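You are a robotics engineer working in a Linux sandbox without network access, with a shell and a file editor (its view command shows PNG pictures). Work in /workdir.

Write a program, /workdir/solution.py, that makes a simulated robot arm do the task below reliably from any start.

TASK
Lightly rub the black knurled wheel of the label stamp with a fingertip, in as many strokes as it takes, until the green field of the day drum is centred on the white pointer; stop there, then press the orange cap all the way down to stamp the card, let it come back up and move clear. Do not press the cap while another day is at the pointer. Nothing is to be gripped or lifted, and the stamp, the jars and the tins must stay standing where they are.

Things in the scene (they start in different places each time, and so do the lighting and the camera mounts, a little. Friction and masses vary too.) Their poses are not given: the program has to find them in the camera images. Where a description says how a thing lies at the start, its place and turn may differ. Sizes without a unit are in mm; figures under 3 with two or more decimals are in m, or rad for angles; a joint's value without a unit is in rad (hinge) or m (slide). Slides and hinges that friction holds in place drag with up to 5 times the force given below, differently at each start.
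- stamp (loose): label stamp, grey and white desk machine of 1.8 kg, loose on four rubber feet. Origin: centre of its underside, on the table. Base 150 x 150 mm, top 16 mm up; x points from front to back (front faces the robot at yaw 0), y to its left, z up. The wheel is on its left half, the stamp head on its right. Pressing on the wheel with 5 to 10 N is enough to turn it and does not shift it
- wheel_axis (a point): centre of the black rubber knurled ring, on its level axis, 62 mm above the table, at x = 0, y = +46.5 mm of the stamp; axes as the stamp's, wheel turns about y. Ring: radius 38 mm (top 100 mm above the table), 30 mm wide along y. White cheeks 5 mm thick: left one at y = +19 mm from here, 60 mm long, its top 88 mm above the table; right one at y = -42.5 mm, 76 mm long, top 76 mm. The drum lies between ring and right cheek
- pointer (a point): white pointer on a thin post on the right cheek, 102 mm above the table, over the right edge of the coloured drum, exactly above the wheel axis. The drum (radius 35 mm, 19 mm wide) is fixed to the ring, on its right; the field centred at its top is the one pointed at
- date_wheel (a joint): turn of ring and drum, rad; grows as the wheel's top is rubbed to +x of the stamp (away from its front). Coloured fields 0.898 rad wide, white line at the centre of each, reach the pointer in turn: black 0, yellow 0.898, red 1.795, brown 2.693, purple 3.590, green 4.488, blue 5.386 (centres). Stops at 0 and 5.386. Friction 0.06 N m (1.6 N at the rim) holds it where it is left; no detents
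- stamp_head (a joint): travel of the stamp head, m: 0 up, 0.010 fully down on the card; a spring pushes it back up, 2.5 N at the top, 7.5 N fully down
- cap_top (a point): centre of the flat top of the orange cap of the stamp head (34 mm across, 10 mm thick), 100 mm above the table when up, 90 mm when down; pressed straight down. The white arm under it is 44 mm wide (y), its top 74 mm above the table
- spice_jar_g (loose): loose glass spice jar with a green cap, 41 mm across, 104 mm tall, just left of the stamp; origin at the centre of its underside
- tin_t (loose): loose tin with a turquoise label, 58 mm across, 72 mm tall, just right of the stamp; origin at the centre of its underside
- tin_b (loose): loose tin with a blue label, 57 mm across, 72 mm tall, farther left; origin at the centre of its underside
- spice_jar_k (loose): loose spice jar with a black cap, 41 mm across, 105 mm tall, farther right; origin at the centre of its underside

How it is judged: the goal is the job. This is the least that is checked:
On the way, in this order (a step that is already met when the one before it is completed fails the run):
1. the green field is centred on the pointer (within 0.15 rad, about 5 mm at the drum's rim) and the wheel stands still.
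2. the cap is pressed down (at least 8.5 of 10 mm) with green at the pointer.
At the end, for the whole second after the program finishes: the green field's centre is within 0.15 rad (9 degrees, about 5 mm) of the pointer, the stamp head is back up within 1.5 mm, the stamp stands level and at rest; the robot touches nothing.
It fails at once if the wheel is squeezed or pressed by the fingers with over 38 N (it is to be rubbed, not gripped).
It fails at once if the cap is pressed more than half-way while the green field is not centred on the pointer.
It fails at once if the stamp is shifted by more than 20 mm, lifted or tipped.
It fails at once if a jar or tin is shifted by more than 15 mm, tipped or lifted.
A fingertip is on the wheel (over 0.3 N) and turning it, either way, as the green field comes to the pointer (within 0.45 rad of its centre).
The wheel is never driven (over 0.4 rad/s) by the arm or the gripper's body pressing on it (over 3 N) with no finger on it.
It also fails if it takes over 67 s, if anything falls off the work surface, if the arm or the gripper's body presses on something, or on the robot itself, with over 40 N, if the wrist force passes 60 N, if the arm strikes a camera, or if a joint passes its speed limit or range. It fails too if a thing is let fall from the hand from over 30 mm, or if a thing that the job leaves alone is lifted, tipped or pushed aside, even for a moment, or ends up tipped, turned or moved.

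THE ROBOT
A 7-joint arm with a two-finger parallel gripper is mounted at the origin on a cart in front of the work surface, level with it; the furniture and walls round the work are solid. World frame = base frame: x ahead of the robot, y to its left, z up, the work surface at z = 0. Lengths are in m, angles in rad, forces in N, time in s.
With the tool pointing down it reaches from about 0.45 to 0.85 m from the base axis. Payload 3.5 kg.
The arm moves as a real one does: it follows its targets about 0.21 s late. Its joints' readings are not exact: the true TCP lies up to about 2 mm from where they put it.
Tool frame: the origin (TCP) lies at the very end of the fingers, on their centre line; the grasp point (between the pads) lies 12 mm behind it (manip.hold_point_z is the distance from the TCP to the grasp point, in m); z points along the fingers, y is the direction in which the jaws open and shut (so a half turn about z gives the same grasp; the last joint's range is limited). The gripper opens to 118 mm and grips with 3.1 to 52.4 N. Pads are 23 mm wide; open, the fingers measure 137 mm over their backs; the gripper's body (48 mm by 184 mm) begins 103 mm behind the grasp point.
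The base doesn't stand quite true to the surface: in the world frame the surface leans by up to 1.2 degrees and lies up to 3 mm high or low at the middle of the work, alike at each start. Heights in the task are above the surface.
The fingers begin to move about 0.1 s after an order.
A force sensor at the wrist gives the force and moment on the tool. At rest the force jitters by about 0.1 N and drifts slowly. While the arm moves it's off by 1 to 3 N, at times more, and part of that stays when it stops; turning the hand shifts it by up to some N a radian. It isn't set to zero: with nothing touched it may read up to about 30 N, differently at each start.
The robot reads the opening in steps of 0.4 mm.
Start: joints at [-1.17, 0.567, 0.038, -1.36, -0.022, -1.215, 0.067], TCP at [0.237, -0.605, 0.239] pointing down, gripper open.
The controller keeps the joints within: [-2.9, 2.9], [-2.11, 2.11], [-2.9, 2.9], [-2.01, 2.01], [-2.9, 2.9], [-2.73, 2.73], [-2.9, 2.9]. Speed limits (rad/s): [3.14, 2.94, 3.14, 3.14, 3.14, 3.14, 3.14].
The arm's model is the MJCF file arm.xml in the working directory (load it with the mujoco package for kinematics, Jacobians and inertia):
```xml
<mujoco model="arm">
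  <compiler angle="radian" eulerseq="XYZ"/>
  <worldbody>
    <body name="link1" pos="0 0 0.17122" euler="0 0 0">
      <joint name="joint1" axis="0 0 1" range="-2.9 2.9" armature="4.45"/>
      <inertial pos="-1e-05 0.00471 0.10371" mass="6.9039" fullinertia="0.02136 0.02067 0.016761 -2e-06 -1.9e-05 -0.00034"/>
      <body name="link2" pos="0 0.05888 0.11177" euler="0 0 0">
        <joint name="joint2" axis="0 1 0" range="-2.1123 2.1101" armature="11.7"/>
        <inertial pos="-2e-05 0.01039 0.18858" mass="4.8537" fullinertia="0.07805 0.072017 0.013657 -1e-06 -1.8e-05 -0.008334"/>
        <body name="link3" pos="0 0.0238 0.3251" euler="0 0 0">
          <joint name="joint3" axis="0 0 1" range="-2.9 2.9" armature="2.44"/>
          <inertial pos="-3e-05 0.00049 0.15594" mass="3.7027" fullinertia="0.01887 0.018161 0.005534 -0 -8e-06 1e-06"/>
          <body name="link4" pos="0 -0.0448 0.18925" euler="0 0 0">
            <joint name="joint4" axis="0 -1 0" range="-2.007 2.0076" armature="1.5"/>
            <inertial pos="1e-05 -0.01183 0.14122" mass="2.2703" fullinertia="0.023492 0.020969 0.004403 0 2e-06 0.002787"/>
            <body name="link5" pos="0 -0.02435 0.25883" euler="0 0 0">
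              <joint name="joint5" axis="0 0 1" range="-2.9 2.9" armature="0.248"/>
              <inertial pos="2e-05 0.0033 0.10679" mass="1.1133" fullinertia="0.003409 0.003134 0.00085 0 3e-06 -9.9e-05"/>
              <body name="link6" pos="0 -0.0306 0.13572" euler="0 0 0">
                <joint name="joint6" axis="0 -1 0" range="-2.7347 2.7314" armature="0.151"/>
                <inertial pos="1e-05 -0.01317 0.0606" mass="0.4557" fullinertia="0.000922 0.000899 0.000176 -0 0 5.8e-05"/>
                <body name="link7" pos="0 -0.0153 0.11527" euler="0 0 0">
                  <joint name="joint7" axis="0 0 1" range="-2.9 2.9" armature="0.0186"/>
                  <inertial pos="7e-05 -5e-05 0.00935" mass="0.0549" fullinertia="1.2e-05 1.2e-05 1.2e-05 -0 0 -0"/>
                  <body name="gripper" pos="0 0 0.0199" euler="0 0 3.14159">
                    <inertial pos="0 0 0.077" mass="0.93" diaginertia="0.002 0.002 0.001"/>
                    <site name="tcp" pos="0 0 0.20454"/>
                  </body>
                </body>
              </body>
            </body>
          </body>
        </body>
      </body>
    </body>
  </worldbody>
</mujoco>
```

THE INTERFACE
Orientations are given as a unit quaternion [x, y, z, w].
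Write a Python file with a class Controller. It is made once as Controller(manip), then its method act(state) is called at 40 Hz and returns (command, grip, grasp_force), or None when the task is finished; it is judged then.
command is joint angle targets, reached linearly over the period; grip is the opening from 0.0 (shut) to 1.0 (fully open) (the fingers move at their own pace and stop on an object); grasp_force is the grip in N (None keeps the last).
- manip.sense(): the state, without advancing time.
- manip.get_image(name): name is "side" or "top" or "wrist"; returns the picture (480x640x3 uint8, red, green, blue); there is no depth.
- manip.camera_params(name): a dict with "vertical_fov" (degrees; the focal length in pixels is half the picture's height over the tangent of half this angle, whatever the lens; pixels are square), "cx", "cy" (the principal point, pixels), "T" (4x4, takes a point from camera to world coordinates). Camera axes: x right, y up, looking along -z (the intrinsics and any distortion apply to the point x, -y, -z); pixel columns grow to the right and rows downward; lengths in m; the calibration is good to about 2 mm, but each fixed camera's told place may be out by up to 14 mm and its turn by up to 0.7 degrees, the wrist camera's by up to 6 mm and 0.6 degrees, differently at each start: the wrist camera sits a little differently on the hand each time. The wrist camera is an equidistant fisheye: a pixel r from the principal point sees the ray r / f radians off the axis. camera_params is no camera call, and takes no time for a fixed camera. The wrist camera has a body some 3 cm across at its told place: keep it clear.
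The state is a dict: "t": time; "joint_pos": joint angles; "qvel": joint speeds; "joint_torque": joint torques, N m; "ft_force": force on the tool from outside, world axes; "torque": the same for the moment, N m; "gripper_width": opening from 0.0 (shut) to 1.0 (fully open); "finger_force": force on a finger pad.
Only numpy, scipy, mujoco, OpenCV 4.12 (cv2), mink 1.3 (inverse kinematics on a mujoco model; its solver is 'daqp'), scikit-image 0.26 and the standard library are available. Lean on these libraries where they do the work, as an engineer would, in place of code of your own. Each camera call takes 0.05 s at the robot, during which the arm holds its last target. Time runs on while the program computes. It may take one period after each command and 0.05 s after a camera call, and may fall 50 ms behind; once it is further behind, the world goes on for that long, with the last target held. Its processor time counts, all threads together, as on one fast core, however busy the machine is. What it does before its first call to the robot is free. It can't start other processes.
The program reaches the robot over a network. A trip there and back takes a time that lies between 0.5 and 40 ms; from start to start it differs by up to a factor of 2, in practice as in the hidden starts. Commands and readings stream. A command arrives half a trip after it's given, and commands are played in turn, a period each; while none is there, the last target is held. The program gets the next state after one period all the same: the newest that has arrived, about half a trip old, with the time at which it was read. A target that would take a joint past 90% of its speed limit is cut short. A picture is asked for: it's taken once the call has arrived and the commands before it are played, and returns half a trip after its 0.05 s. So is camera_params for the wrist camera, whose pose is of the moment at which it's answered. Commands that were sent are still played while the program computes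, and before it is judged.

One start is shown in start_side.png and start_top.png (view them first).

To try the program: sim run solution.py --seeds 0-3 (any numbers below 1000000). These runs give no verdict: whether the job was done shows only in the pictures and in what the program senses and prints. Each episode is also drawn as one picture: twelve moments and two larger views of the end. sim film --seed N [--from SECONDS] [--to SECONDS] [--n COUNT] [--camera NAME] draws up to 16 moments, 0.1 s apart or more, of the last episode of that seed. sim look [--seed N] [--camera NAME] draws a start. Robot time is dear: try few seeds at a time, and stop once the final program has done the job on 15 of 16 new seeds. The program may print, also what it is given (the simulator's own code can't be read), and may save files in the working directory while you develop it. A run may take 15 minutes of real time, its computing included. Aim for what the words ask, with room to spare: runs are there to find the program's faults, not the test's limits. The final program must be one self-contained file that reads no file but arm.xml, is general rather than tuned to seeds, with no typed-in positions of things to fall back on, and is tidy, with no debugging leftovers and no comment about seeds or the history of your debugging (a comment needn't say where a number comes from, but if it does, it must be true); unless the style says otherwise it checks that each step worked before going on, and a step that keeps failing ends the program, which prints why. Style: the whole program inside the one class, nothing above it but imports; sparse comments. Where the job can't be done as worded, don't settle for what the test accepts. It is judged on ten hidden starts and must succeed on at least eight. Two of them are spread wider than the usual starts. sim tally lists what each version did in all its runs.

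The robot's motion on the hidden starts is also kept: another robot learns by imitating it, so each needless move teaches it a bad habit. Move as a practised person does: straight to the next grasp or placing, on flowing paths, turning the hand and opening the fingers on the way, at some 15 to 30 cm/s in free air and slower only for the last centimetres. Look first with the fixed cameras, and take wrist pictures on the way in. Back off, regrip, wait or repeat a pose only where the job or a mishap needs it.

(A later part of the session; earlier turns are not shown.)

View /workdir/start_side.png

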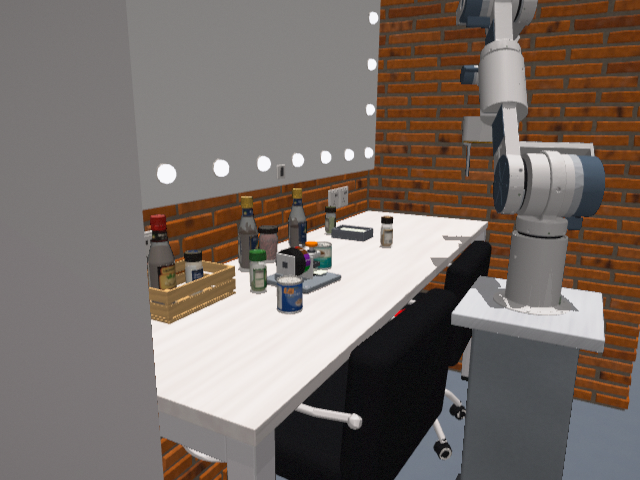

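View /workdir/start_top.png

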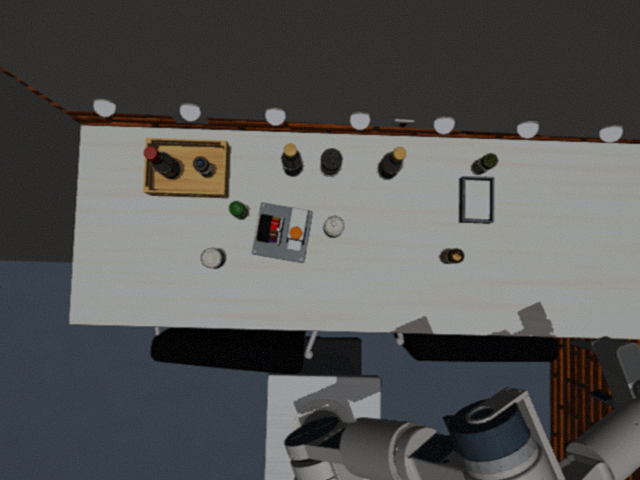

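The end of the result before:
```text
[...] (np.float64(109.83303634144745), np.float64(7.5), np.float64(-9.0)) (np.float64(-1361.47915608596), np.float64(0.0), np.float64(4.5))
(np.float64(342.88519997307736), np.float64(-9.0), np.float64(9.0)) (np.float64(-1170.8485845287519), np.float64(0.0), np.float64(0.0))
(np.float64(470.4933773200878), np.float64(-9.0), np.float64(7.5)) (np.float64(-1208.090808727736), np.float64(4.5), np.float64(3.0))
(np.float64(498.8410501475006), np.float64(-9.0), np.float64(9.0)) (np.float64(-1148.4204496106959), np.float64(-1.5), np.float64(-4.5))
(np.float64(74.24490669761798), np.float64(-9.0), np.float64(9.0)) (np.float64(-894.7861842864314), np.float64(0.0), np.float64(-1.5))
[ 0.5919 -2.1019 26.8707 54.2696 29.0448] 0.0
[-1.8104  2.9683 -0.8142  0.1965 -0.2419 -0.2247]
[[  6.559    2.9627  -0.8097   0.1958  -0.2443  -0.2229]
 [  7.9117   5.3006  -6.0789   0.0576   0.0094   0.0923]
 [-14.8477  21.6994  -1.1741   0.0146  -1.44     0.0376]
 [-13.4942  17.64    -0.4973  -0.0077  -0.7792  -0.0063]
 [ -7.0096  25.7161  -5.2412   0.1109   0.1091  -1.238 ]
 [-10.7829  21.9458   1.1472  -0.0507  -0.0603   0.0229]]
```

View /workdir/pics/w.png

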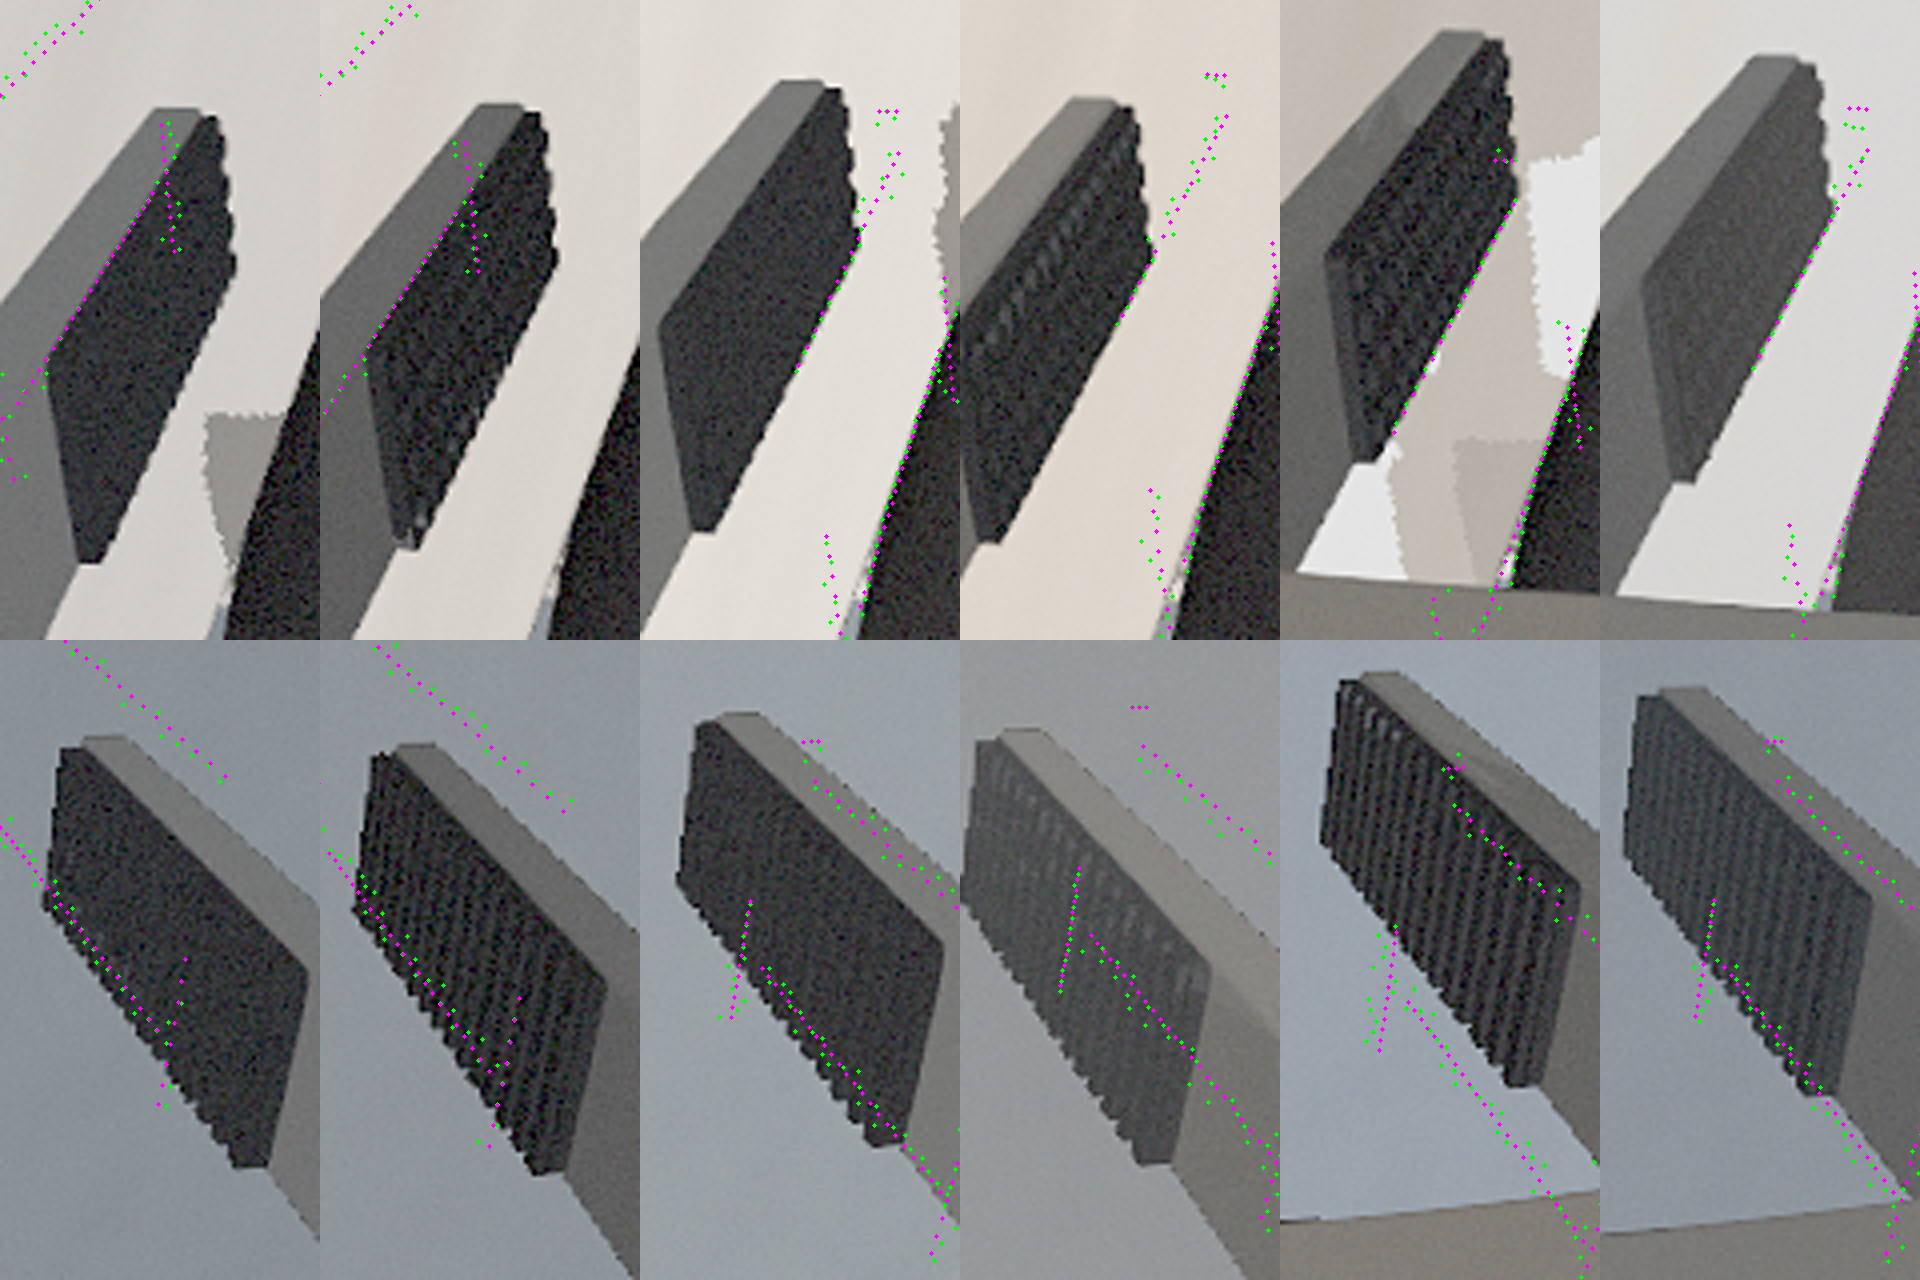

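```bash
cd /workdir; sed -i 's|p=np.ones(3)\*s/3|p=-np.ones(3)*s/3|' dev/c2.py; python dev/c2.py
```

View /workdir/pics/w.png

```text
(np.float64(1264.475428103433), np.float64(-1.5), np.float64(3.0)) (np.float64(-108.80191759085727), np.float64(9.0), np.float64(-7.5))
(np.float64(1361.47915608596), np.float64(0.0), np.float64(4.5)) (np.float64(-109.83303634144745), np.float64(7.5), np.float64(-9.0))
(np.float64(1170.8485845287519), np.float64(0.0), np.float64(0.0)) (np.float64(-342.88519997307736), np.float64(-9.0), np.float64(9.0))
(np.float64(1208.090808727736), np.float64(4.5), np.float64(3.0)) (np.float64(-470.4933773200878), np.float64(-9.0), np.float64(7.5))
(np.float64(1148.4204496106959), np.float64(-1.5), np.float64(-4.5)) (np.float64(-498.8410501475006), np.float64(-9.0), np.float64(9.0))
(np.float64(894.7861842864314), np.float64(0.0), np.float64(-1.5)) (np.float64(-74.24490669761798), np.float64(-9.0), np.float64(9.0))
[ 2.7872 10.0937 10.2569 62.9827 10.2972] 0.3846878278331667
[-1.8104  2.9683 -0.8142  0.1965 -0.2419 -0.2247]
[[-1.7654  2.9663 -0.8154  0.1958 -0.2456 -0.2231]
 [-1.0371  4.0865  1.5574 -0.0543 -0.0584  0.531 ]
 [-1.3877  0.1559 -2.9312  0.0448 -0.538   0.1561]
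 [ 3.2831  2.3207 -0.6342  0.0672 -0.3923  0.0332]
 [-2.0499 -4.4589  0.8935 -0.1272 -0.2529  0.4767]
 [-0.4641 -2.3961  3.7771  0.012  -0.2973 -0.1373]]
```

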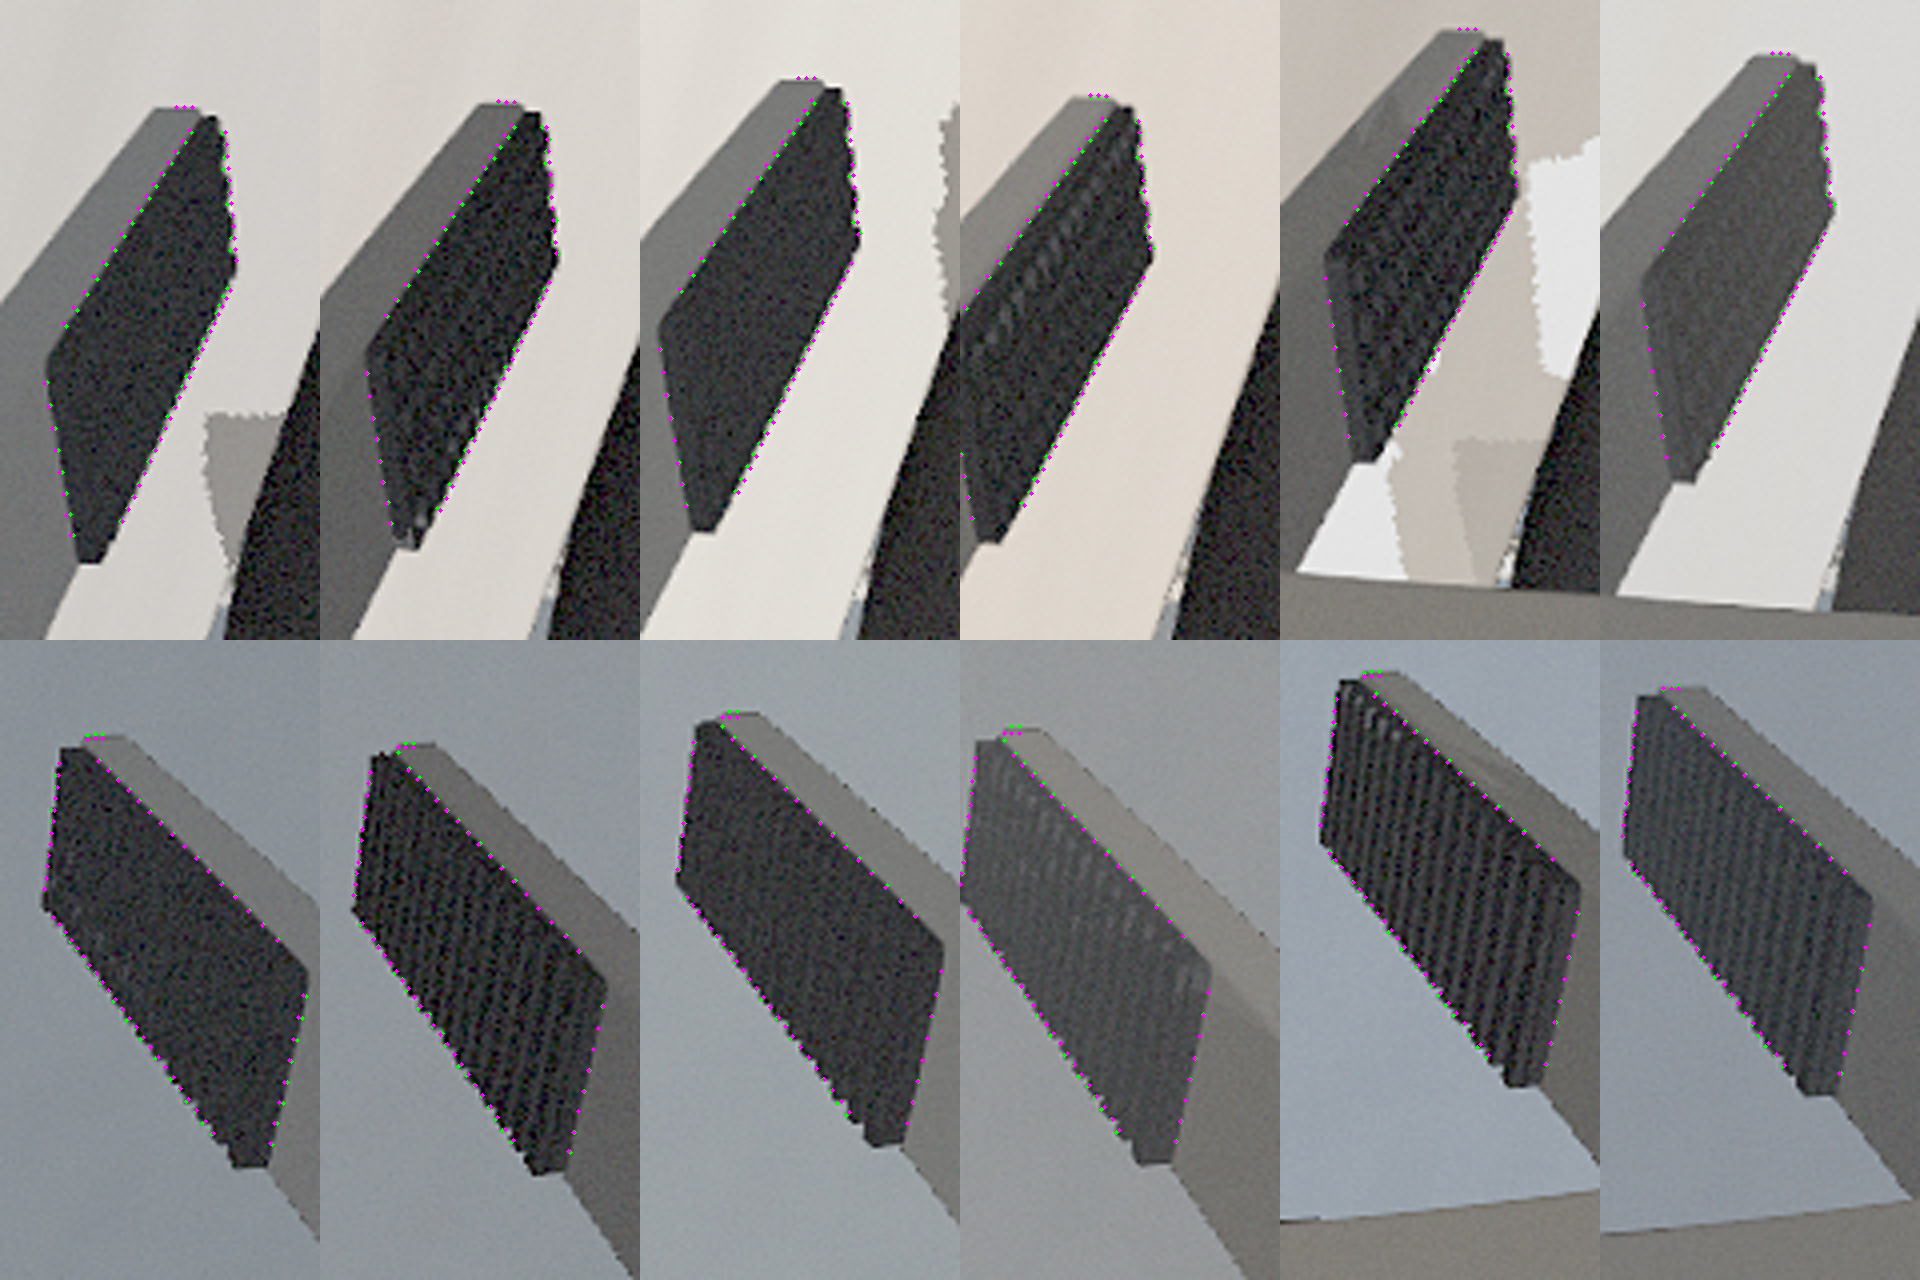

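```bash
cd /workdir; cat > solution.py <<'E'
from collections import deque

import cv2
import mink
import mujoco
import numpy as np
from scipy.interpolate import BPoly
from scipy.optimize import least_squares
from scipy.spatial.transform import Rotation


class Controller:
    """Rubs the day wheel round to green with the shut fingertips, then presses the cap."""

    DT = 0.025
    DELAY, LAG = 5, 0.14  # the arm's response: dead time in periods, then a first-order lag
    STIFFNESS = 8000.0  # arm and contact together, N/m
    CRUISE, ACCEL = 0.28, 0.5

    # The stamp, in its own frame.
    AXIS = np.array([0.0, 0.0465, 0.062])
    CAP = np.array([0.0, -0.040, 0.100])
    RING, DRUM, CAP_TRAVEL = 0.038, 0.035, 0.010
    FIELD = 2 * np.pi / 7
    HUES = np.array([55.0, 0.0, 24.0, 277.0, 130.0, 226.0])  # yellow to blue; black comes first
    GREEN = 5 * FIELD
    TOLERANCE = 0.07

    # Strokes are measured along the rim, from the top of the wheel.
    FLAT = 0.011  # half the length of the fingertip's flat end
    STROKE_START, STROKE_END = -0.028, 0.031
    RUB_SPEED, RUB_ACCEL = 0.04, 0.12
    RUB_FORCE, PRESS_FORCE, MAX_FORCE = 8.0, 15.0, 28.0

    class Failed(Exception):
        pass

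    def __init__(self, manip):
        cv2.setNumThreads(1)
        self.manip = manip
        self.model = mujoco.MjModel.from_xml_path("arm.xml")
        self.data = mujoco.MjData(self.model)
        self.config = mink.Configuration(self.model)
        self.hand_task = mink.FrameTask("tcp", "site", 1.0, 0.5)
        self.elbow_task = mink.PostureTask(self.model, [0, 0, 2e-3, 0, 0, 0, 0])
        self.limits = [mink.ConfigurationLimit(self.model)]

        self.state = manip.sense()
        self.config.update(self.state["joint_pos"])
        self.elbow_task.set_target(self.state["joint_pos"])
        hand = self.hand_pose(self.state["joint_pos"])
        self.target, self.velocity = hand[:3, 3], np.zeros(3)
        self.yaw = np.arctan2(hand[1, 0], hand[0, 0])
        self.stamp = None
        self.steps = self.run()

    def act(self, state):
        self.state = state
        self.tip = self.hand_pose(state["joint_pos"])[:3, 3]
        try:
            target = next(self.steps)
        except StopIteration:
            return None
        self.velocity, self.target = (target - self.target) / self.DT, target
        down = mink.SO3.from_rpy_radians(np.pi, 0.0, self.yaw)
        self.hand_task.set_target(mink.SE3.from_rotation_and_translation(down, target))
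        for _ in range(2):
            speed = mink.solve_ik(self.config, [self.hand_task, self.elbow_task], self.DT,
                                  "daqp", 1e-6, limits=self.limits)
            self.config.integrate_inplace(speed, self.DT)
        return self.config.q.copy(), 0.0, 20.0

    # ---- the job

    def run(self):
        try:
            self.calibrate_wrist_camera()
            angle = yield from self.approach()
            yield from self.set_day(angle)
            yield from self.press_cap()
            print("Green is at the pointer and the card is stamped.")
        except self.Failed as why:
            print("Stopped:", why)
        if self.stamp is not None and self.local(self.target)[2] < 0.15:
            clear = self.target + self.stamp[:3, :3] @ [-0.01, 0.0, 0.06]
            yield from self.glide(clear, leave=[0, 0, 1], speed=0.18)
        for _ in range(12):
            yield self.target

    def approach(self):
        way = np.sign(self.GREEN - self.look_from_top())
        start, goal = self.target, self.hover(way, 0.035)
        heading = np.arctan2(self.stamp[1, 0], self.stamp[0, 0])
        # The path bows away from the base, where the elbow runs out of range.
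        middle = (start + goal) / 2
        bow = max(0.0, 0.52 / np.hypot(*middle[:2]) - 1) * middle * [2, 2, 0] + [0, 0, 0.03]
        yield from self.follow([start, middle + bow, goal], self.CRUISE, 0.04, heading, short=0.035)
        way = np.sign(self.GREEN - (yield from self.look()))
        heading = np.arctan2(self.stamp[1, 0], self.stamp[0, 0])
        yield from self.glide(self.hover(way), arrive=[0, 0, -1], end_speed=0.02, yaw=heading)
        return (yield from self.look())

    def set_day(self, angle):
        force, slips = self.RUB_FORCE, 0
        reach = (self.STROKE_END - self.STROKE_START) / self.RING - 0.05
        self.touched = {}
        while abs(self.GREEN - angle) > self.TOLERANCE:
            if slips >= 3 or self.state["t"] > 52:
                raise self.Failed(f"the wheel does not follow the finger; it is at {angle:.2f} rad")
            way, left = np.sign(self.GREEN - angle), abs(self.GREEN - angle)
            last = left <= reach
            turn = left if last else min(reach, left - 0.6)
            if way * (self.local(self.target)[0] - self.local(self.hover(way))[0]) > 0.01:
                yield from self.swing_back(way)
            yield from self.stroke(way, turn * self.RING, force, last)
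            if last:
                above = self.local(self.target)
                above[1:] = self.AXIS[1] - 0.002, self.CAP[2] + 0.016
                yield from self.glide(self.world(above), leave=[0, 0, 1], end_speed=0.03)
            else:
                yield from self.swing_back(way)
            before, angle = angle, (yield from self.look())
            if way * (angle - before) < 0.6 * turn:
                force, slips = force + 3.0, slips + 1

    def stroke(self, way, length, force, last):
        """Lands on the wheel's shoulder and rolls `length` of the rim past the pointer."""
        # A slanting landing keeps each joint turning one way: they stick when they reverse.
        gap = self.touched[way] + 0.0005 if way in self.touched else 0.002
        along, speed = self.STROKE_START - gap, 0.005
        start = self.on_wheel(way, along, gap)
        slant = self.on_wheel(way, along + 0.001, gap - 0.001) - start
        yield from self.glide(start, arrive=slant, speed=0.06, end_speed=0.008, accel=0.15)

        sent = deque([np.array([along, gap])] * self.DELAY, self.DELAY)
        felt, zero = sent[0], self.state["ft_force"]
        gripped, lost, rest = None, 0.0, 0
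        for _ in range(int(6 / self.DT)):
            felt = felt + (sent[0] - felt) * self.DT / self.LAG
            load = self.load(zero)
            actual = self.along_wheel(way, self.tip)
            if gripped is None and load > 0.4 * force:
                gripped, self.touched[way] = actual, felt[1] + load / self.STIFFNESS
            if gripped is None:
                if felt[1] < -0.006:
                    raise self.Failed("the finger does not find the wheel")
            else:
                # The wheel's drag bends the arm, so the target has to run that much ahead.
                lost += 0.2 * (felt[0] - actual - lost)
                left = min(gripped + length + lost, self.STROKE_END + 0.004) - along
                end_speed = 0.0 if last else self.RUB_SPEED
                if left < 0.0002:
                    rest += 1
                    if not last or rest > 16 or actual > gripped + length - 0.0007:
                        return
                speed = min(speed + self.RUB_ACCEL * self.DT, self.RUB_SPEED,
                            np.sqrt(end_speed ** 2 + 2 * self.RUB_ACCEL * max(left, 0)),
                            max(left, 0) / self.DT + end_speed)
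            along += speed * self.DT
            gap = felt[1] + (load - force) / self.STIFFNESS
            sent.append(np.array([along, gap]))
            yield self.on_wheel(way, along, gap)
        raise self.Failed("the stroke does not come to an end")

    def swing_back(self, way):
        start, goal = self.target, self.hover(way)
        ahead, up = way * self.stamp[:3, 0], self.stamp[:3, 2]
        run_on = 0.3 * max(self.velocity @ ahead, 0.0)
        rise = max(self.CAP[2] + 0.022 - self.local(start)[2], 0.0)
        yield from self.follow([start, start + run_on * ahead + 0.4 * rise * up,
                                start + run_on * ahead + rise * up,
                                goal + 0.016 * up, goal], 0.16, 0.03)

    def press_cap(self):
        top, up = self.world(self.CAP), self.stamp[:3, 2]
        zero, height = self.state["ft_force"], 0.004
        start = self.target
        yield from self.follow([start, start + 0.008 * up, top + 0.032 * up, top + height * up], 0.18, 0.025)

        sent = deque([height] * self.DELAY, self.DELAY)
        felt, first, firm = height, None, 0
        for _ in range(int(5 / self.DT)):
            felt += (sent[0] - felt) * self.DT / self.LAG
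            load, actual = self.load(zero), (self.tip - top) @ up
            if first is None and load > 1.5:
                first = actual
            firm = firm + 1 if load > 0.75 * self.PRESS_FORCE else 0
            if firm >= 3 or actual < -self.CAP_TRAVEL - 0.006:
                break
            nearly_down = (first or 0.0) - self.CAP_TRAVEL
            if height > nearly_down and not firm:
                height = max(height - 0.025 * self.DT, nearly_down)
            else:
                height = min(felt + (load - self.PRESS_FORCE) / self.STIFFNESS, height + firm * 1e-4)
            sent.append(height)
            yield top + height * up
        if firm < 3:
            raise self.Failed("the cap does not come to its stop")
        if first - actual < 0.8 * self.CAP_TRAVEL:
            raise self.Failed(f"the cap stops after {1000 * (first - actual):.1f} mm")

        highest = actual
        while actual < first + 0.002 and height < 0.04:
            actual = (self.tip - top) @ up
            if self.load(zero) > 1.0:
                highest = actual
            height += min(self.velocity @ up + self.ACCEL * self.DT, 0.05) * self.DT
            yield top + height * up
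        if highest < first - 0.003:
            raise self.Failed("the cap does not come back up")

    def load(self, zero):
        """Force on the two fingertips; the wrist sensor drifts and serves only as a guard."""
        load = 2 * self.state["finger_force"]
        if max(load, np.linalg.norm(self.state["ft_force"] - zero)) > self.MAX_FORCE:
            raise self.Failed("the force on the fingers is too high")
        return load

    # ---- geometry and motion

    def hand_pose(self, joints):
        self.data.qpos[:] = joints
        mujoco.mj_kinematics(self.model, self.data)
        site, pose = self.data.site("tcp"), np.eye(4)
        pose[:3, :3], pose[:3, 3] = site.xmat.reshape(3, 3), site.xpos
        return pose

    @staticmethod
    def transform(motion):
        pose = np.eye(4)
        pose[:3, :3], pose[:3, 3] = cv2.Rodrigues(np.array(motion[3:], float))[0], motion[:3]
        return pose

    @staticmethod
    def apply(pose, points):
        return points @ pose[:3, :3].T + pose[:3, 3]

    def world(self, point):
        return self.apply(self.stamp, np.asarray(point))

    def local(self, point):
        return (point - self.stamp[:3, 3]) @ self.stamp[:3, :3]

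    def hover(self, way, height=0.012):
        return self.world(self.AXIS + [-way * 0.039, 0.0, self.RING + height])

    def on_wheel(self, way, along, gap):
        """The TCP for a fingertip `gap` off the ring: level over its flat end, arcs on its edges."""
        flat = np.clip(along, -self.FLAT, self.FLAT)
        turn, radius = (along - flat) / self.RING, self.RING + gap
        return self.world(self.AXIS + [way * (flat + radius * np.sin(turn)), 0.0, radius * np.cos(turn)])

    def along_wheel(self, way, point):
        x, _, z = self.local(point) - self.AXIS
        flat = np.clip(way * x, -self.FLAT, self.FLAT)
        return flat + self.RING * np.arctan2(way * x - flat, z)

    def glide(self, goal, leave=None, arrive=None, speed=0.15, end_speed=0.0, **options):
        start = self.target
        ends = np.array([self.velocity if leave is None else leave,
                         goal - start if arrive is None else arrive], float)
        ends *= np.linalg.norm(goal - start) / 3 / (np.linalg.norm(ends, axis=1, keepdims=True) + 1e-9)
        yield from self.follow([start, start + ends[0], goal - ends[1], goal], speed, end_speed, **options)

    def follow(self, controls, speed, end_speed, yaw=None, short=0.0, accel=ACCEL):
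        """Runs along a Bezier curve, carrying on at the present speed, up to `short` from its end."""
        points = BPoly(np.array(controls)[:, None], [0, 1])(np.linspace(0, 1, 200))
        arc = np.r_[0, np.cumsum(np.linalg.norm(np.diff(points, axis=0), axis=1))]
        length, done = max(arc[-1] - short, 1e-6), 0.0
        now, first_yaw = np.linalg.norm(self.velocity), self.yaw
        while done < length:
            braking = np.sqrt(end_speed ** 2 + 2 * accel * (arc[-1] - done))
            now = min(now + accel * self.DT, speed, braking)
            done = min(done + now * self.DT, arc[-1])
            if yaw is not None:
                self.yaw = first_yaw + (yaw - first_yaw) * min(done / length, 1.0)
            yield np.array([np.interp(done, arc, column) for column in points.T])

    # ---- vision

    def camera(self, name):
        """The told pose, with OpenCV's camera axes, and the lens."""
        told = self.manip.camera_params(name)
        focal = 240 / np.tan(np.radians(told["vertical_fov"]) / 2)
        matrix = np.array([[focal, 0, told["cx"]], [0, focal, told["cy"]], [0, 0, 1]])
        return told["T"] @ np.diag([1.0, -1, -1, 1]), (matrix, name == "wrist")

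    def project(self, points, view, lens):
        matrix, fisheye = lens
        seen = self.apply(view, points.reshape(-1, 3))
        flat = seen[:, :2] / seen[:, 2:]
        if fisheye:
            pixels = cv2.fisheye.distortPoints(flat[None], matrix, np.zeros(4))
        else:
            pixels = flat * matrix[0, 0] + matrix[:2, 2]
        return pixels.reshape(*points.shape[:-1], 2)

    @staticmethod
    def back_project(pixel, pose, lens, height):
        matrix, fisheye = lens
        undistort = cv2.fisheye.undistortPoints if fisheye else cv2.undistortPoints
        ray = pose[:3, :3] @ np.append(undistort(np.array([[pixel]], float), matrix, np.zeros(4)), 1)
        return pose[:3, 3] + ray * (height - pose[2, 3]) / ray[2]

    @staticmethod
    def sample(image, pixels):
        return cv2.remap(image, pixels.astype(np.float32), None, cv2.INTER_LINEAR,
                         borderMode=cv2.BORDER_REPLICATE).astype(np.float32)

    @staticmethod
    def edge(points, sign):
        """Rows of point, tangent and the sign of the step in brightness across it (0: either)."""
        points = np.array(points, float) / 1000
        steps = np.diff(points, axis=0)
        return np.c_[points[:-1] + steps / 2, steps, np.full(len(steps), sign)]

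    def pad_edges(self):
        rows = []
        for side in (-1, 1):
            face, back = 59 * side, 62 * side
            for start, end, count in (((9, face, -2.8), (-9, face, -2.8), 12),
                                      ((-10.1, face, -6), (-10.1, face, -58), 24),
                                      ((10.3, back, -58), (10.3, back, -6), 16),
                                      ((-9, back, -63), (9, back, -63), 8)):
                rows.append(self.edge(np.linspace(start, end, count + 1), -side))
        return np.vstack(rows)

    def stamp_edges(self, eye):
        """Outlines of base, ring, drum and cap as seen from `eye`, in the stamp's frame."""
        x, y, z = 1000 * eye
        rows = [self.edge(np.linspace(start, end, 15), 0) for start, end in (
            ((74.8, -15, 16 if x < 75 else 4), (74.8, 70, 16 if x < 75 else 4)),
            ((70, 74.8, 16), (-70, 74.8, 16)),
            ((-74.8, 70, 16), (-74.8, -70, 16)))]
        facing, half = np.arctan2(x, z - 62), np.arccos(38 / np.hypot(x, z - 62))

        def rim(radius, across, turn):
            return np.stack(np.broadcast_arrays(radius * np.sin(turn), across, 62 + radius * np.cos(turn)), 1)

        arc = facing + np.linspace(-1.1, 1.1, 17)
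        rows += [self.edge(rim(38, np.linspace(33, 60, 13), facing + half), -1),
                 self.edge(rim(38, np.linspace(60, 33, 13), facing - half), -1),
                 self.edge(rim(38, 61.5, arc[::-1]), -1),
                 self.edge(rim(35, 8.8, arc), 0)]
        turn = np.linspace(0, 2 * np.pi, 29)
        cap = self.edge(1000 * self.CAP + 16.1 * np.c_[np.cos(turn), np.sin(turn), 0 * turn], 0)
        cap[(cap[:, :2] - self.CAP[:2]) @ (eye - self.CAP)[:2] > 0, 2] -= 0.010
        return np.vstack(rows + [cap])

    def edge_pixels(self, edges, view, lens):
        pixels = self.project(edges[:, :3], view, lens)
        tangents = self.project(edges[:, :3] + 0.05 * edges[:, 3:6], view, lens) - pixels
        return pixels, tangents / np.linalg.norm(tangents, axis=1, keepdims=True)

    def fit_edges(self, image, edges, view_of, lens, spread, reaches, motion):
        """Moves a model onto the picture's edges; gives the motion and the share that fit."""
        rows, sign = np.arange(len(edges)), edges[:, 6:]
        for reach in reaches:
            pixels, tangents = self.edge_pixels(edges, view_of(motion), lens)
            normals = tangents[:, ::-1] * [1, -1]
            offsets = np.arange(-reach - 1, reach + 2)
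            line = pixels[:, None] + normals[:, None] * offsets[:, None]
            profile = np.sqrt(sum(self.sample(image, line + k * tangents[:, None]) for k in (-1, 0, 1)) / 3)
            step = profile[:, 2:] - profile[:, :-2]
            strength = np.where(sign, sign * step.sum(2) / np.sqrt(3), np.linalg.norm(step, axis=2))
            peak = (strength * np.exp(-0.5 * (offsets[1:-1] / reach) ** 2)).argmax(1).clip(1, 2 * reach - 1)
            left, top, right = (strength[rows, peak + k] for k in (-1, 0, 1))
            shift = np.clip(0.5 * (right - left) / np.maximum(2 * top - left - right, 1e-6), -1, 1)
            found = pixels + normals * (peak - reach + shift)[:, None]
            weight = np.clip(top - 0.5, 0, 1)

            def errors(motion):
                return ((self.project(edges[:, :3], view_of(motion), lens) - found) * normals).sum(1)

            motion = least_squares(lambda m: np.r_[weight * errors(m), m / spread], motion, loss="soft_l1",
                                   f_scale=reach / 6, x_scale=spread, max_nfev=4).x
        return motion, np.mean((np.abs(errors(motion)) < 1.2) & (weight > 0.3))

    def calibrate_wrist_camera(self):
        """Finds the camera's true place on the hand from the open fingers' pads."""
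        pose, self.wrist_lens = self.camera("wrist")
        told = np.linalg.inv(self.hand_pose(self.state["joint_pos"])) @ pose
        edges, lens = self.pad_edges(), self.wrist_lens

        def view_of(motion):
            return np.linalg.inv(told @ self.transform(motion))

        def contrast(motion):
            pixels = self.project(edges[:, :3], view_of(motion), lens)
            sides = np.sqrt(self.sample(image, np.array([pixels + across, pixels - across]))).sum(2)
            return (sides[0] - sides[1]) @ edges[:, 6]

        across = self.edge_pixels(edges, view_of(np.zeros(6)), lens)[1][:, ::-1] * [3, -3]
        shifts = np.linspace(-0.009, 0.009, 10)
        for _ in range(3):
            image = self.manip.get_image("wrist")
            guess = max((np.array([x, y, 0, 0, 0, 0]) for x in shifts for y in shifts), key=contrast)
            spread = np.array([0.004] * 3 + [0.005] * 3)
            motion, share = self.fit_edges(image, edges, view_of, lens, spread, (8, 5, 3), guess)
            if share > 0.5:
                break
        else:
            raise self.Failed("the wrist camera does not see the finger pads")
        self.mount = told @ self.transform(motion)
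        fingers = np.array([[x, side * y, z] for x in (-0.012, 0.012) for side in (-1, 1)
                            for y, z in ((0.0095, 0.002), (0.0135, -0.1))])
        outline = cv2.convexHull(self.project(fingers, view_of(motion), lens).astype(np.int32))
        self.unblocked = cv2.fillConvexPoly(np.ones(image.shape[:2], np.uint8), outline, 0)

    def find_stamp(self, image, pose, lens):
        """A rough pose, from a round orange patch with the black ring beside it."""
        orange = cv2.inRange(cv2.cvtColor(image, cv2.COLOR_RGB2HSV), (7, 150, 70), (20, 255, 255))
        orange = cv2.morphologyEx(orange, cv2.MORPH_OPEN, np.ones((3, 3), np.uint8))
        _, _, stats, centres = cv2.connectedComponentsWithStats(orange)
        ring = [[x, y, 0.094] for x in np.linspace(-0.022, 0.022, 5) for y in (0.036, 0.0465, 0.057)]
        arm = [[x, y, 0.074] for x in np.linspace(0.028, 0.062, 5) for y in (-0.026, -0.04, -0.054)]
        turns = Rotation.from_euler("z", np.radians(np.arange(-180, 180, 2))).as_matrix()
        spokes = (np.array(ring + arm) - self.CAP) @ turns.transpose(0, 2, 1)
        best, stamp = 0.45, None
        for (_, _, width, height, area), centre in zip(stats[1:], centres[1:]):
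            if area < 50 or area < 0.55 * max(width, height) ** 2:
                continue
            cap = self.back_project(centre, pose, lens, self.CAP[2] - 0.003)
            if not 0.026 < np.sqrt(4 * area / np.pi) * np.linalg.norm(cap - pose[:3, 3]) / lens[0][0, 0] < 0.042:
                continue
            grey = self.sample(image, self.project(cap + spokes, np.linalg.inv(pose), lens)).min(2)
            dark, light = grey[:, :len(ring)].mean(1), grey[:, len(ring):].mean(1)
            score = (light - dark) / (light + dark + 20)
            if score.max() > best:
                best, stamp = score.max(), np.eye(4)
                stamp[:3, :3] = Rotation.from_matrix(turns[score > best - 0.03]).mean().as_matrix()
                stamp[:2, 3] = (cap - stamp[:3, :3] @ self.CAP)[:2]
        return stamp

    def read_wheel(self, image, view, lens, unblocked):
        """The wheel's angle that best explains the colours round the drum, and how well it does."""
        eye = np.linalg.inv(view)[:3, 3] - self.AXIS
        turn = np.arctan2(eye[0], eye[2]) + np.arange(-1.05, 1.05, 0.01)
        points = np.stack(np.broadcast_arrays(self.DRUM * np.sin(turn)[:, None], np.linspace(0.013, 0.025, 7),
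                                              self.AXIS[2] + self.DRUM * np.cos(turn)[:, None]), 2)
        pixels = self.project(points, view, lens)
        free = self.sample(unblocked, pixels)
        seen = free.sum(1) >= 2
        if seen.mean() < 0.4:
            return 0.0, 0.0
        colours = (self.sample(image, pixels) * free[..., None]).sum(1)[seen] / free.sum(1)[seen, None]
        hue, saturation, value = cv2.cvtColor(colours[None], cv2.COLOR_RGB2HSV)[0].T
        vivid = np.clip((saturation * value / (value + 25) - 0.15) / 0.2, 0, 1)
        off = (hue[:, None] - self.HUES + 180) % 360 - 180
        likeness = np.c_[1 - vivid, vivid[:, None] * np.exp(-0.5 * (off / 16) ** 2)]
        angles = np.arange(-0.1, 6 * self.FIELD + 0.1, 0.01)
        fields = np.round((angles[:, None] - turn[seen]) / self.FIELD).astype(int) % 7
        score = likeness[np.arange(seen.sum()), fields].mean(1)
        return angles[score.argmax()], score.max()

    def measure(self, image, pose, lens, guess, spread, reaches, unblocked):
        """Refines the stamp's pose and reads the wheel; None if the picture does not agree."""
        if guess is None:
            return None
        view = np.linalg.inv(pose) @ guess
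        edges = self.stamp_edges(np.linalg.inv(view)[:3, 3])
        edges = edges[self.sample(unblocked, self.project(edges[None, :, :3], view, lens))[0] > 0]
        motion, share = self.fit_edges(image, edges, lambda m: view @ self.transform(m), lens,
                                       np.array(spread), reaches, np.zeros(6))
        angle, score = self.read_wheel(image, view @ self.transform(motion), lens, unblocked)
        if share < 0.5 or score < 0.5:
            return None
        self.stamp = guess @ self.transform(motion)
        return angle

    def look_from_top(self):
        pose, lens = self.camera("top")
        for _ in range(3):
            image = self.manip.get_image("top")
            angle = self.measure(image, pose, lens, self.find_stamp(image, pose, lens),
                                 [0.01, 0.01, 1e-4, 1e-3, 1e-3, 0.1], (4, 2), np.ones_like(self.unblocked))
            if angle is not None:
                self.guess = None
                return angle
        raise self.Failed("the top camera does not find the stamp")

    def look(self):
        """Updates the stamp's pose from a wrist picture and returns the wheel's angle."""
        for _ in range(4):
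            image, after = self.manip.get_image("wrist"), self.manip.sense()
            share = min(0.05 / max(after["t"] - self.state["t"], 0.05), 1.0)
            pose = self.hand_pose(after["joint_pos"] + share * (self.state["joint_pos"] - after["joint_pos"])) @ self.mount
            guess = self.find_stamp(image, pose, self.wrist_lens) if self.guess is None else self.guess
            angle = self.measure(image, pose, self.wrist_lens, guess, [0.01, 0.01, 0.01, 0.005, 0.005, 0.05],
                                 (10, 5, 3), self.unblocked)
            self.guess = None if angle is None else self.stamp
            if angle is not None:
                return angle
            for _ in range(4):
                yield self.target
        raise self.Failed("the wrist camera cannot make out the stamp's wheel")
E
cat > dev/wrap.py <<'E'

import pickle, time
_Base = Controller
class Controller(_Base):
    def __init__(s, manip):
        s.log=[]; s.pics=[]; s.phase=''; s.fits=[]
        super().__init__(manip)
    def fit_edges(s,*a):
        r=super().fit_edges(*a); s.fits.append(r); return r
    def read_wheel(s,*a):
        r=super().read_wheel(*a); s.rw=r; s.view=a[1]; return r
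    def measure(s,image,pose,lens,guess,*a):
        c=time.process_time(); s.rw=None; s.view=None; r=super().measure(image,pose,lens,guess,*a)
        s.pics.append(dict(im=image,pose=pose,lens=lens,guess=guess,stamp=s.stamp,rw=s.rw,view=s.view,st=s.state,after=s.manip.sense(),share=s.fits[-1][1],mount=s.mount,unb=a[-1]))
        if s.stamp is not None and s.rw is not None:
            print('t %.2f look'%s.state['t'],np.round(s.stamp[:3,3]*1e3,1),np.round(Rotation.from_matrix(s.stamp[:3,:3]).as_euler('xyz',degrees=True),2),'angle %.2f score %.2f share %.2f cpu %.3f'%(*s.rw,s.fits[-1][1],time.process_time()-c), '' if r is not None else 'REJECT')
        else: print('look failed')
        return r
    def stroke(s,*a):
        s.phase='stroke'; s.way=a[0]; yield from super().stroke(*a); s.phase=''
        print('   stroke %.2f rad'%(a[1]/s.RING),a[2],a[3],{k:round(v*1e3,2) for k,v in s.touched.items()})
    def press_cap(s):
        s.phase='cap'; yield from super().press_cap()
    def act(s,st):
        r=super().act(st)
        if r is None:
            fn="/workdir/data/r%d.pkl"%(time.time()*1000); print(fn,'pad share %.2f'%s.fits[0][1],'maxF wheel %.1f cap %.1f'%tuple(max([2*l['finger_force'] for l in s.log if (l['phase']=='cap')==k and l['t']>3]+[0]) for k in(False,True)))
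            pickle.dump(dict(log=s.log,pics=s.pics),open(fn,"wb")); return None
        s.log.append(dict(st,cmd=s.target.copy(),tcp=s.tip,qc=r[0],phase=s.phase,stamp=s.stamp))
        return r
E
cat > dev/go.sh <<'E'
cd /workdir; cat solution.py dev/wrap.py > dev/logged.py; sim run dev/logged.py --seeds $1
E
cat > dev/off.py <<'E'
import sys,time;sys.path[:0]=['dev','.'];from common import *
from solution import Controller
class M:
    def __init__(s,d):s.d=d
    def sense(s):return s.d['s']
    def get_image(s,n):return s.d[n]
    def camera_params(s,n):return s.d[n+'_p']
class C(Controller):
    def fit_edges(s,*a):
        r=super().fit_edges(*a);print('  fit',r[0]*[1e3,1e3,1e3,57,57,57],round(r[1],2));return r
    def read_wheel(s,*a):
        r=super().read_wheel(*a);print('  wheel',r);return r
for k,f in enumerate(sorted(glob.glob('data/g*.pkl'))):
    d=pickle.load(open(f,'rb'));c=C(M(d));t=time.time();c.calibrate_wrist_camera();t1=time.time();c.look_from_top();print(c.stamp[:3,3],Rot.from_matrix(c.stamp[:3,:3]).as_euler('xyz',True),t1-t,time.time()-t1)
    if k==0:c0=c
e=pickle.load(open('data/e1799220111244.pkl','rb'));c=c0
for i in(2,3,4,6,7,8):
    p=e['pics'][i];c.manip=M(dict(s=p['st'],wrist=p['im']));c.state=p['st'];c.guess=None;t=time.time()
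    for _ in c.look():pass
    print(c.stamp[:3,3]*1e3,Rot.from_matrix(c.stamp[:3,:3]).as_euler('xyz',True),time.time()-t)
E
python dev/off.py
```

```text
  fit [-3.3676 -3.4952  1.2513 -0.0239  0.6689 -0.0192] 0.99
  fit [ 0.3339  0.2727  0.0009  0.0038  0.0003 -0.8698] 0.97
  wheel (np.float64(1.0599999999999994), np.float64(0.8643142877630212))
[0.509  0.0728 0.    ] [ 0.0038  0.0003 12.1257] 0.03074812889099121 0.013175487518310547
  fit [-1.1085 -4.0099 -1.5429 -0.0411  0.0684 -0.5435] 1.0
  fit [ 0.7977  0.983   0.0005  0.0008 -0.0007 -1.3546] 0.95
  wheel (np.float64(1.489999999999999), np.float64(0.8988648127531436))
[0.4741 0.0652 0.    ] [ 0.0008 -0.0007 -8.3617] 0.012279272079467773 0.010545015335083008
  fit [-1.3912 -0.0748  2.9212  0.0577  0.5246 -0.1828] 1.0
  fit [ 0.6039 -0.1072  0.0006  0.0004  0.0011 -1.4884] 0.98
  wheel (np.float64(1.0199999999999994), np.float64(0.8642008056656123))
[ 0.59   -0.0429  0.    ] [0.0004 0.0011 5.5038] 0.013112783432006836 0.010213613510131836
  fit [ 3.2358 -2.442   0.6567  0.006   0.3893 -0.0817] 1.0
  fit [-0.7444 -0.9489 -0.0018  0.0003  0.0008  1.2457] 0.95
  wheel (np.float64(2.239999999999999), np.float64(0.797749459200008))
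[ 0.4592  0.0254 -0.    ] [ 0.0003  0.0008 33.2522] 0.012882709503173828 0.010087966918945312
  fit [-2.0752  4.5282 -0.8845 -0.1062  0.2459 -0.5108] 1.0
  fit [-1.585  -0.4906 -0.0008  0.0048  0.003   1.1788] 0.95
  wheel (np.float64(1.889999999999999), np.float64(0.918395477818754))
[ 0.4739  0.0213 -0.    ] [ 0.0049  0.003  -0.8151] 0.012413263320922852 0.010504007339477539
  fit [-0.5575  2.4052 -3.7474  0.0034  0.3039  0.0778] 1.0
  fit [-0.1933 -0.809  -0.0001  0.0033  0.0014 -0.8158] 0.98
  wheel (np.float64(2.199999999999999), np.float64(0.8467062096282041))
[ 0.5366  0.0067 -0.    ] [0.0033 0.0014 1.1799] 0.012829065322875977 0.010576963424682617
  fit [-2.4076 -0.0918  0.8794  0.0451  0.2809  2.4154] 0.85
  wheel (np.float64(0.9599999999999994), np.float64(0.9403065396478986))
[502.5655  70.7879   0.8794] [ 0.0513  0.2813 12.9982] 0.013587236404418945
  fit [-0.9225 -0.4963  0.579  -0.3531  0.4298  0.2227] 0.96
  wheel (np.float64(0.9699999999999994), np.float64(0.9147852706627363))
[502.7894  71.0341   0.579 ] [-0.3541  0.4327 13.2225] 0.015458345413208008
  fit [-4.0205 -1.7471  1.4495 -1.4055  2.0815  2.0988] 0.49
  wheel (np.float64(0.6899999999999996), np.float64(0.8434678881255826))
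  fit [-4.0205 -1.7471  1.4495 -1.4055  2.0815  2.0988] 0.49
  wheel (np.float64(0.6899999999999996), np.float64(0.8434678881255826))
  fit [-4.0205 -1.7471  1.4495 -1.4055  2.0815  2.0988] 0.49
  wheel (np.float64(0.6899999999999996), np.float64(0.8434678881255826))
  fit [-4.0205 -1.7471  1.4495 -1.4055  2.0815  2.0988] 0.49
  wheel (np.float64(0.6899999999999996), np.float64(0.8434678881255826))
Traceback (most recent call last):
  File "/workdir/dev/off.py", line 19, in <module>
    for _ in c.look():pass
             ~~~~~~^^
  File "/workdir/solution.py", line 496, in look
    raise self.Failed("the wrist camera cannot make out the stamp's wheel")
solution.Controller.Failed: the wrist camera cannot make out the stamp's wheel
```

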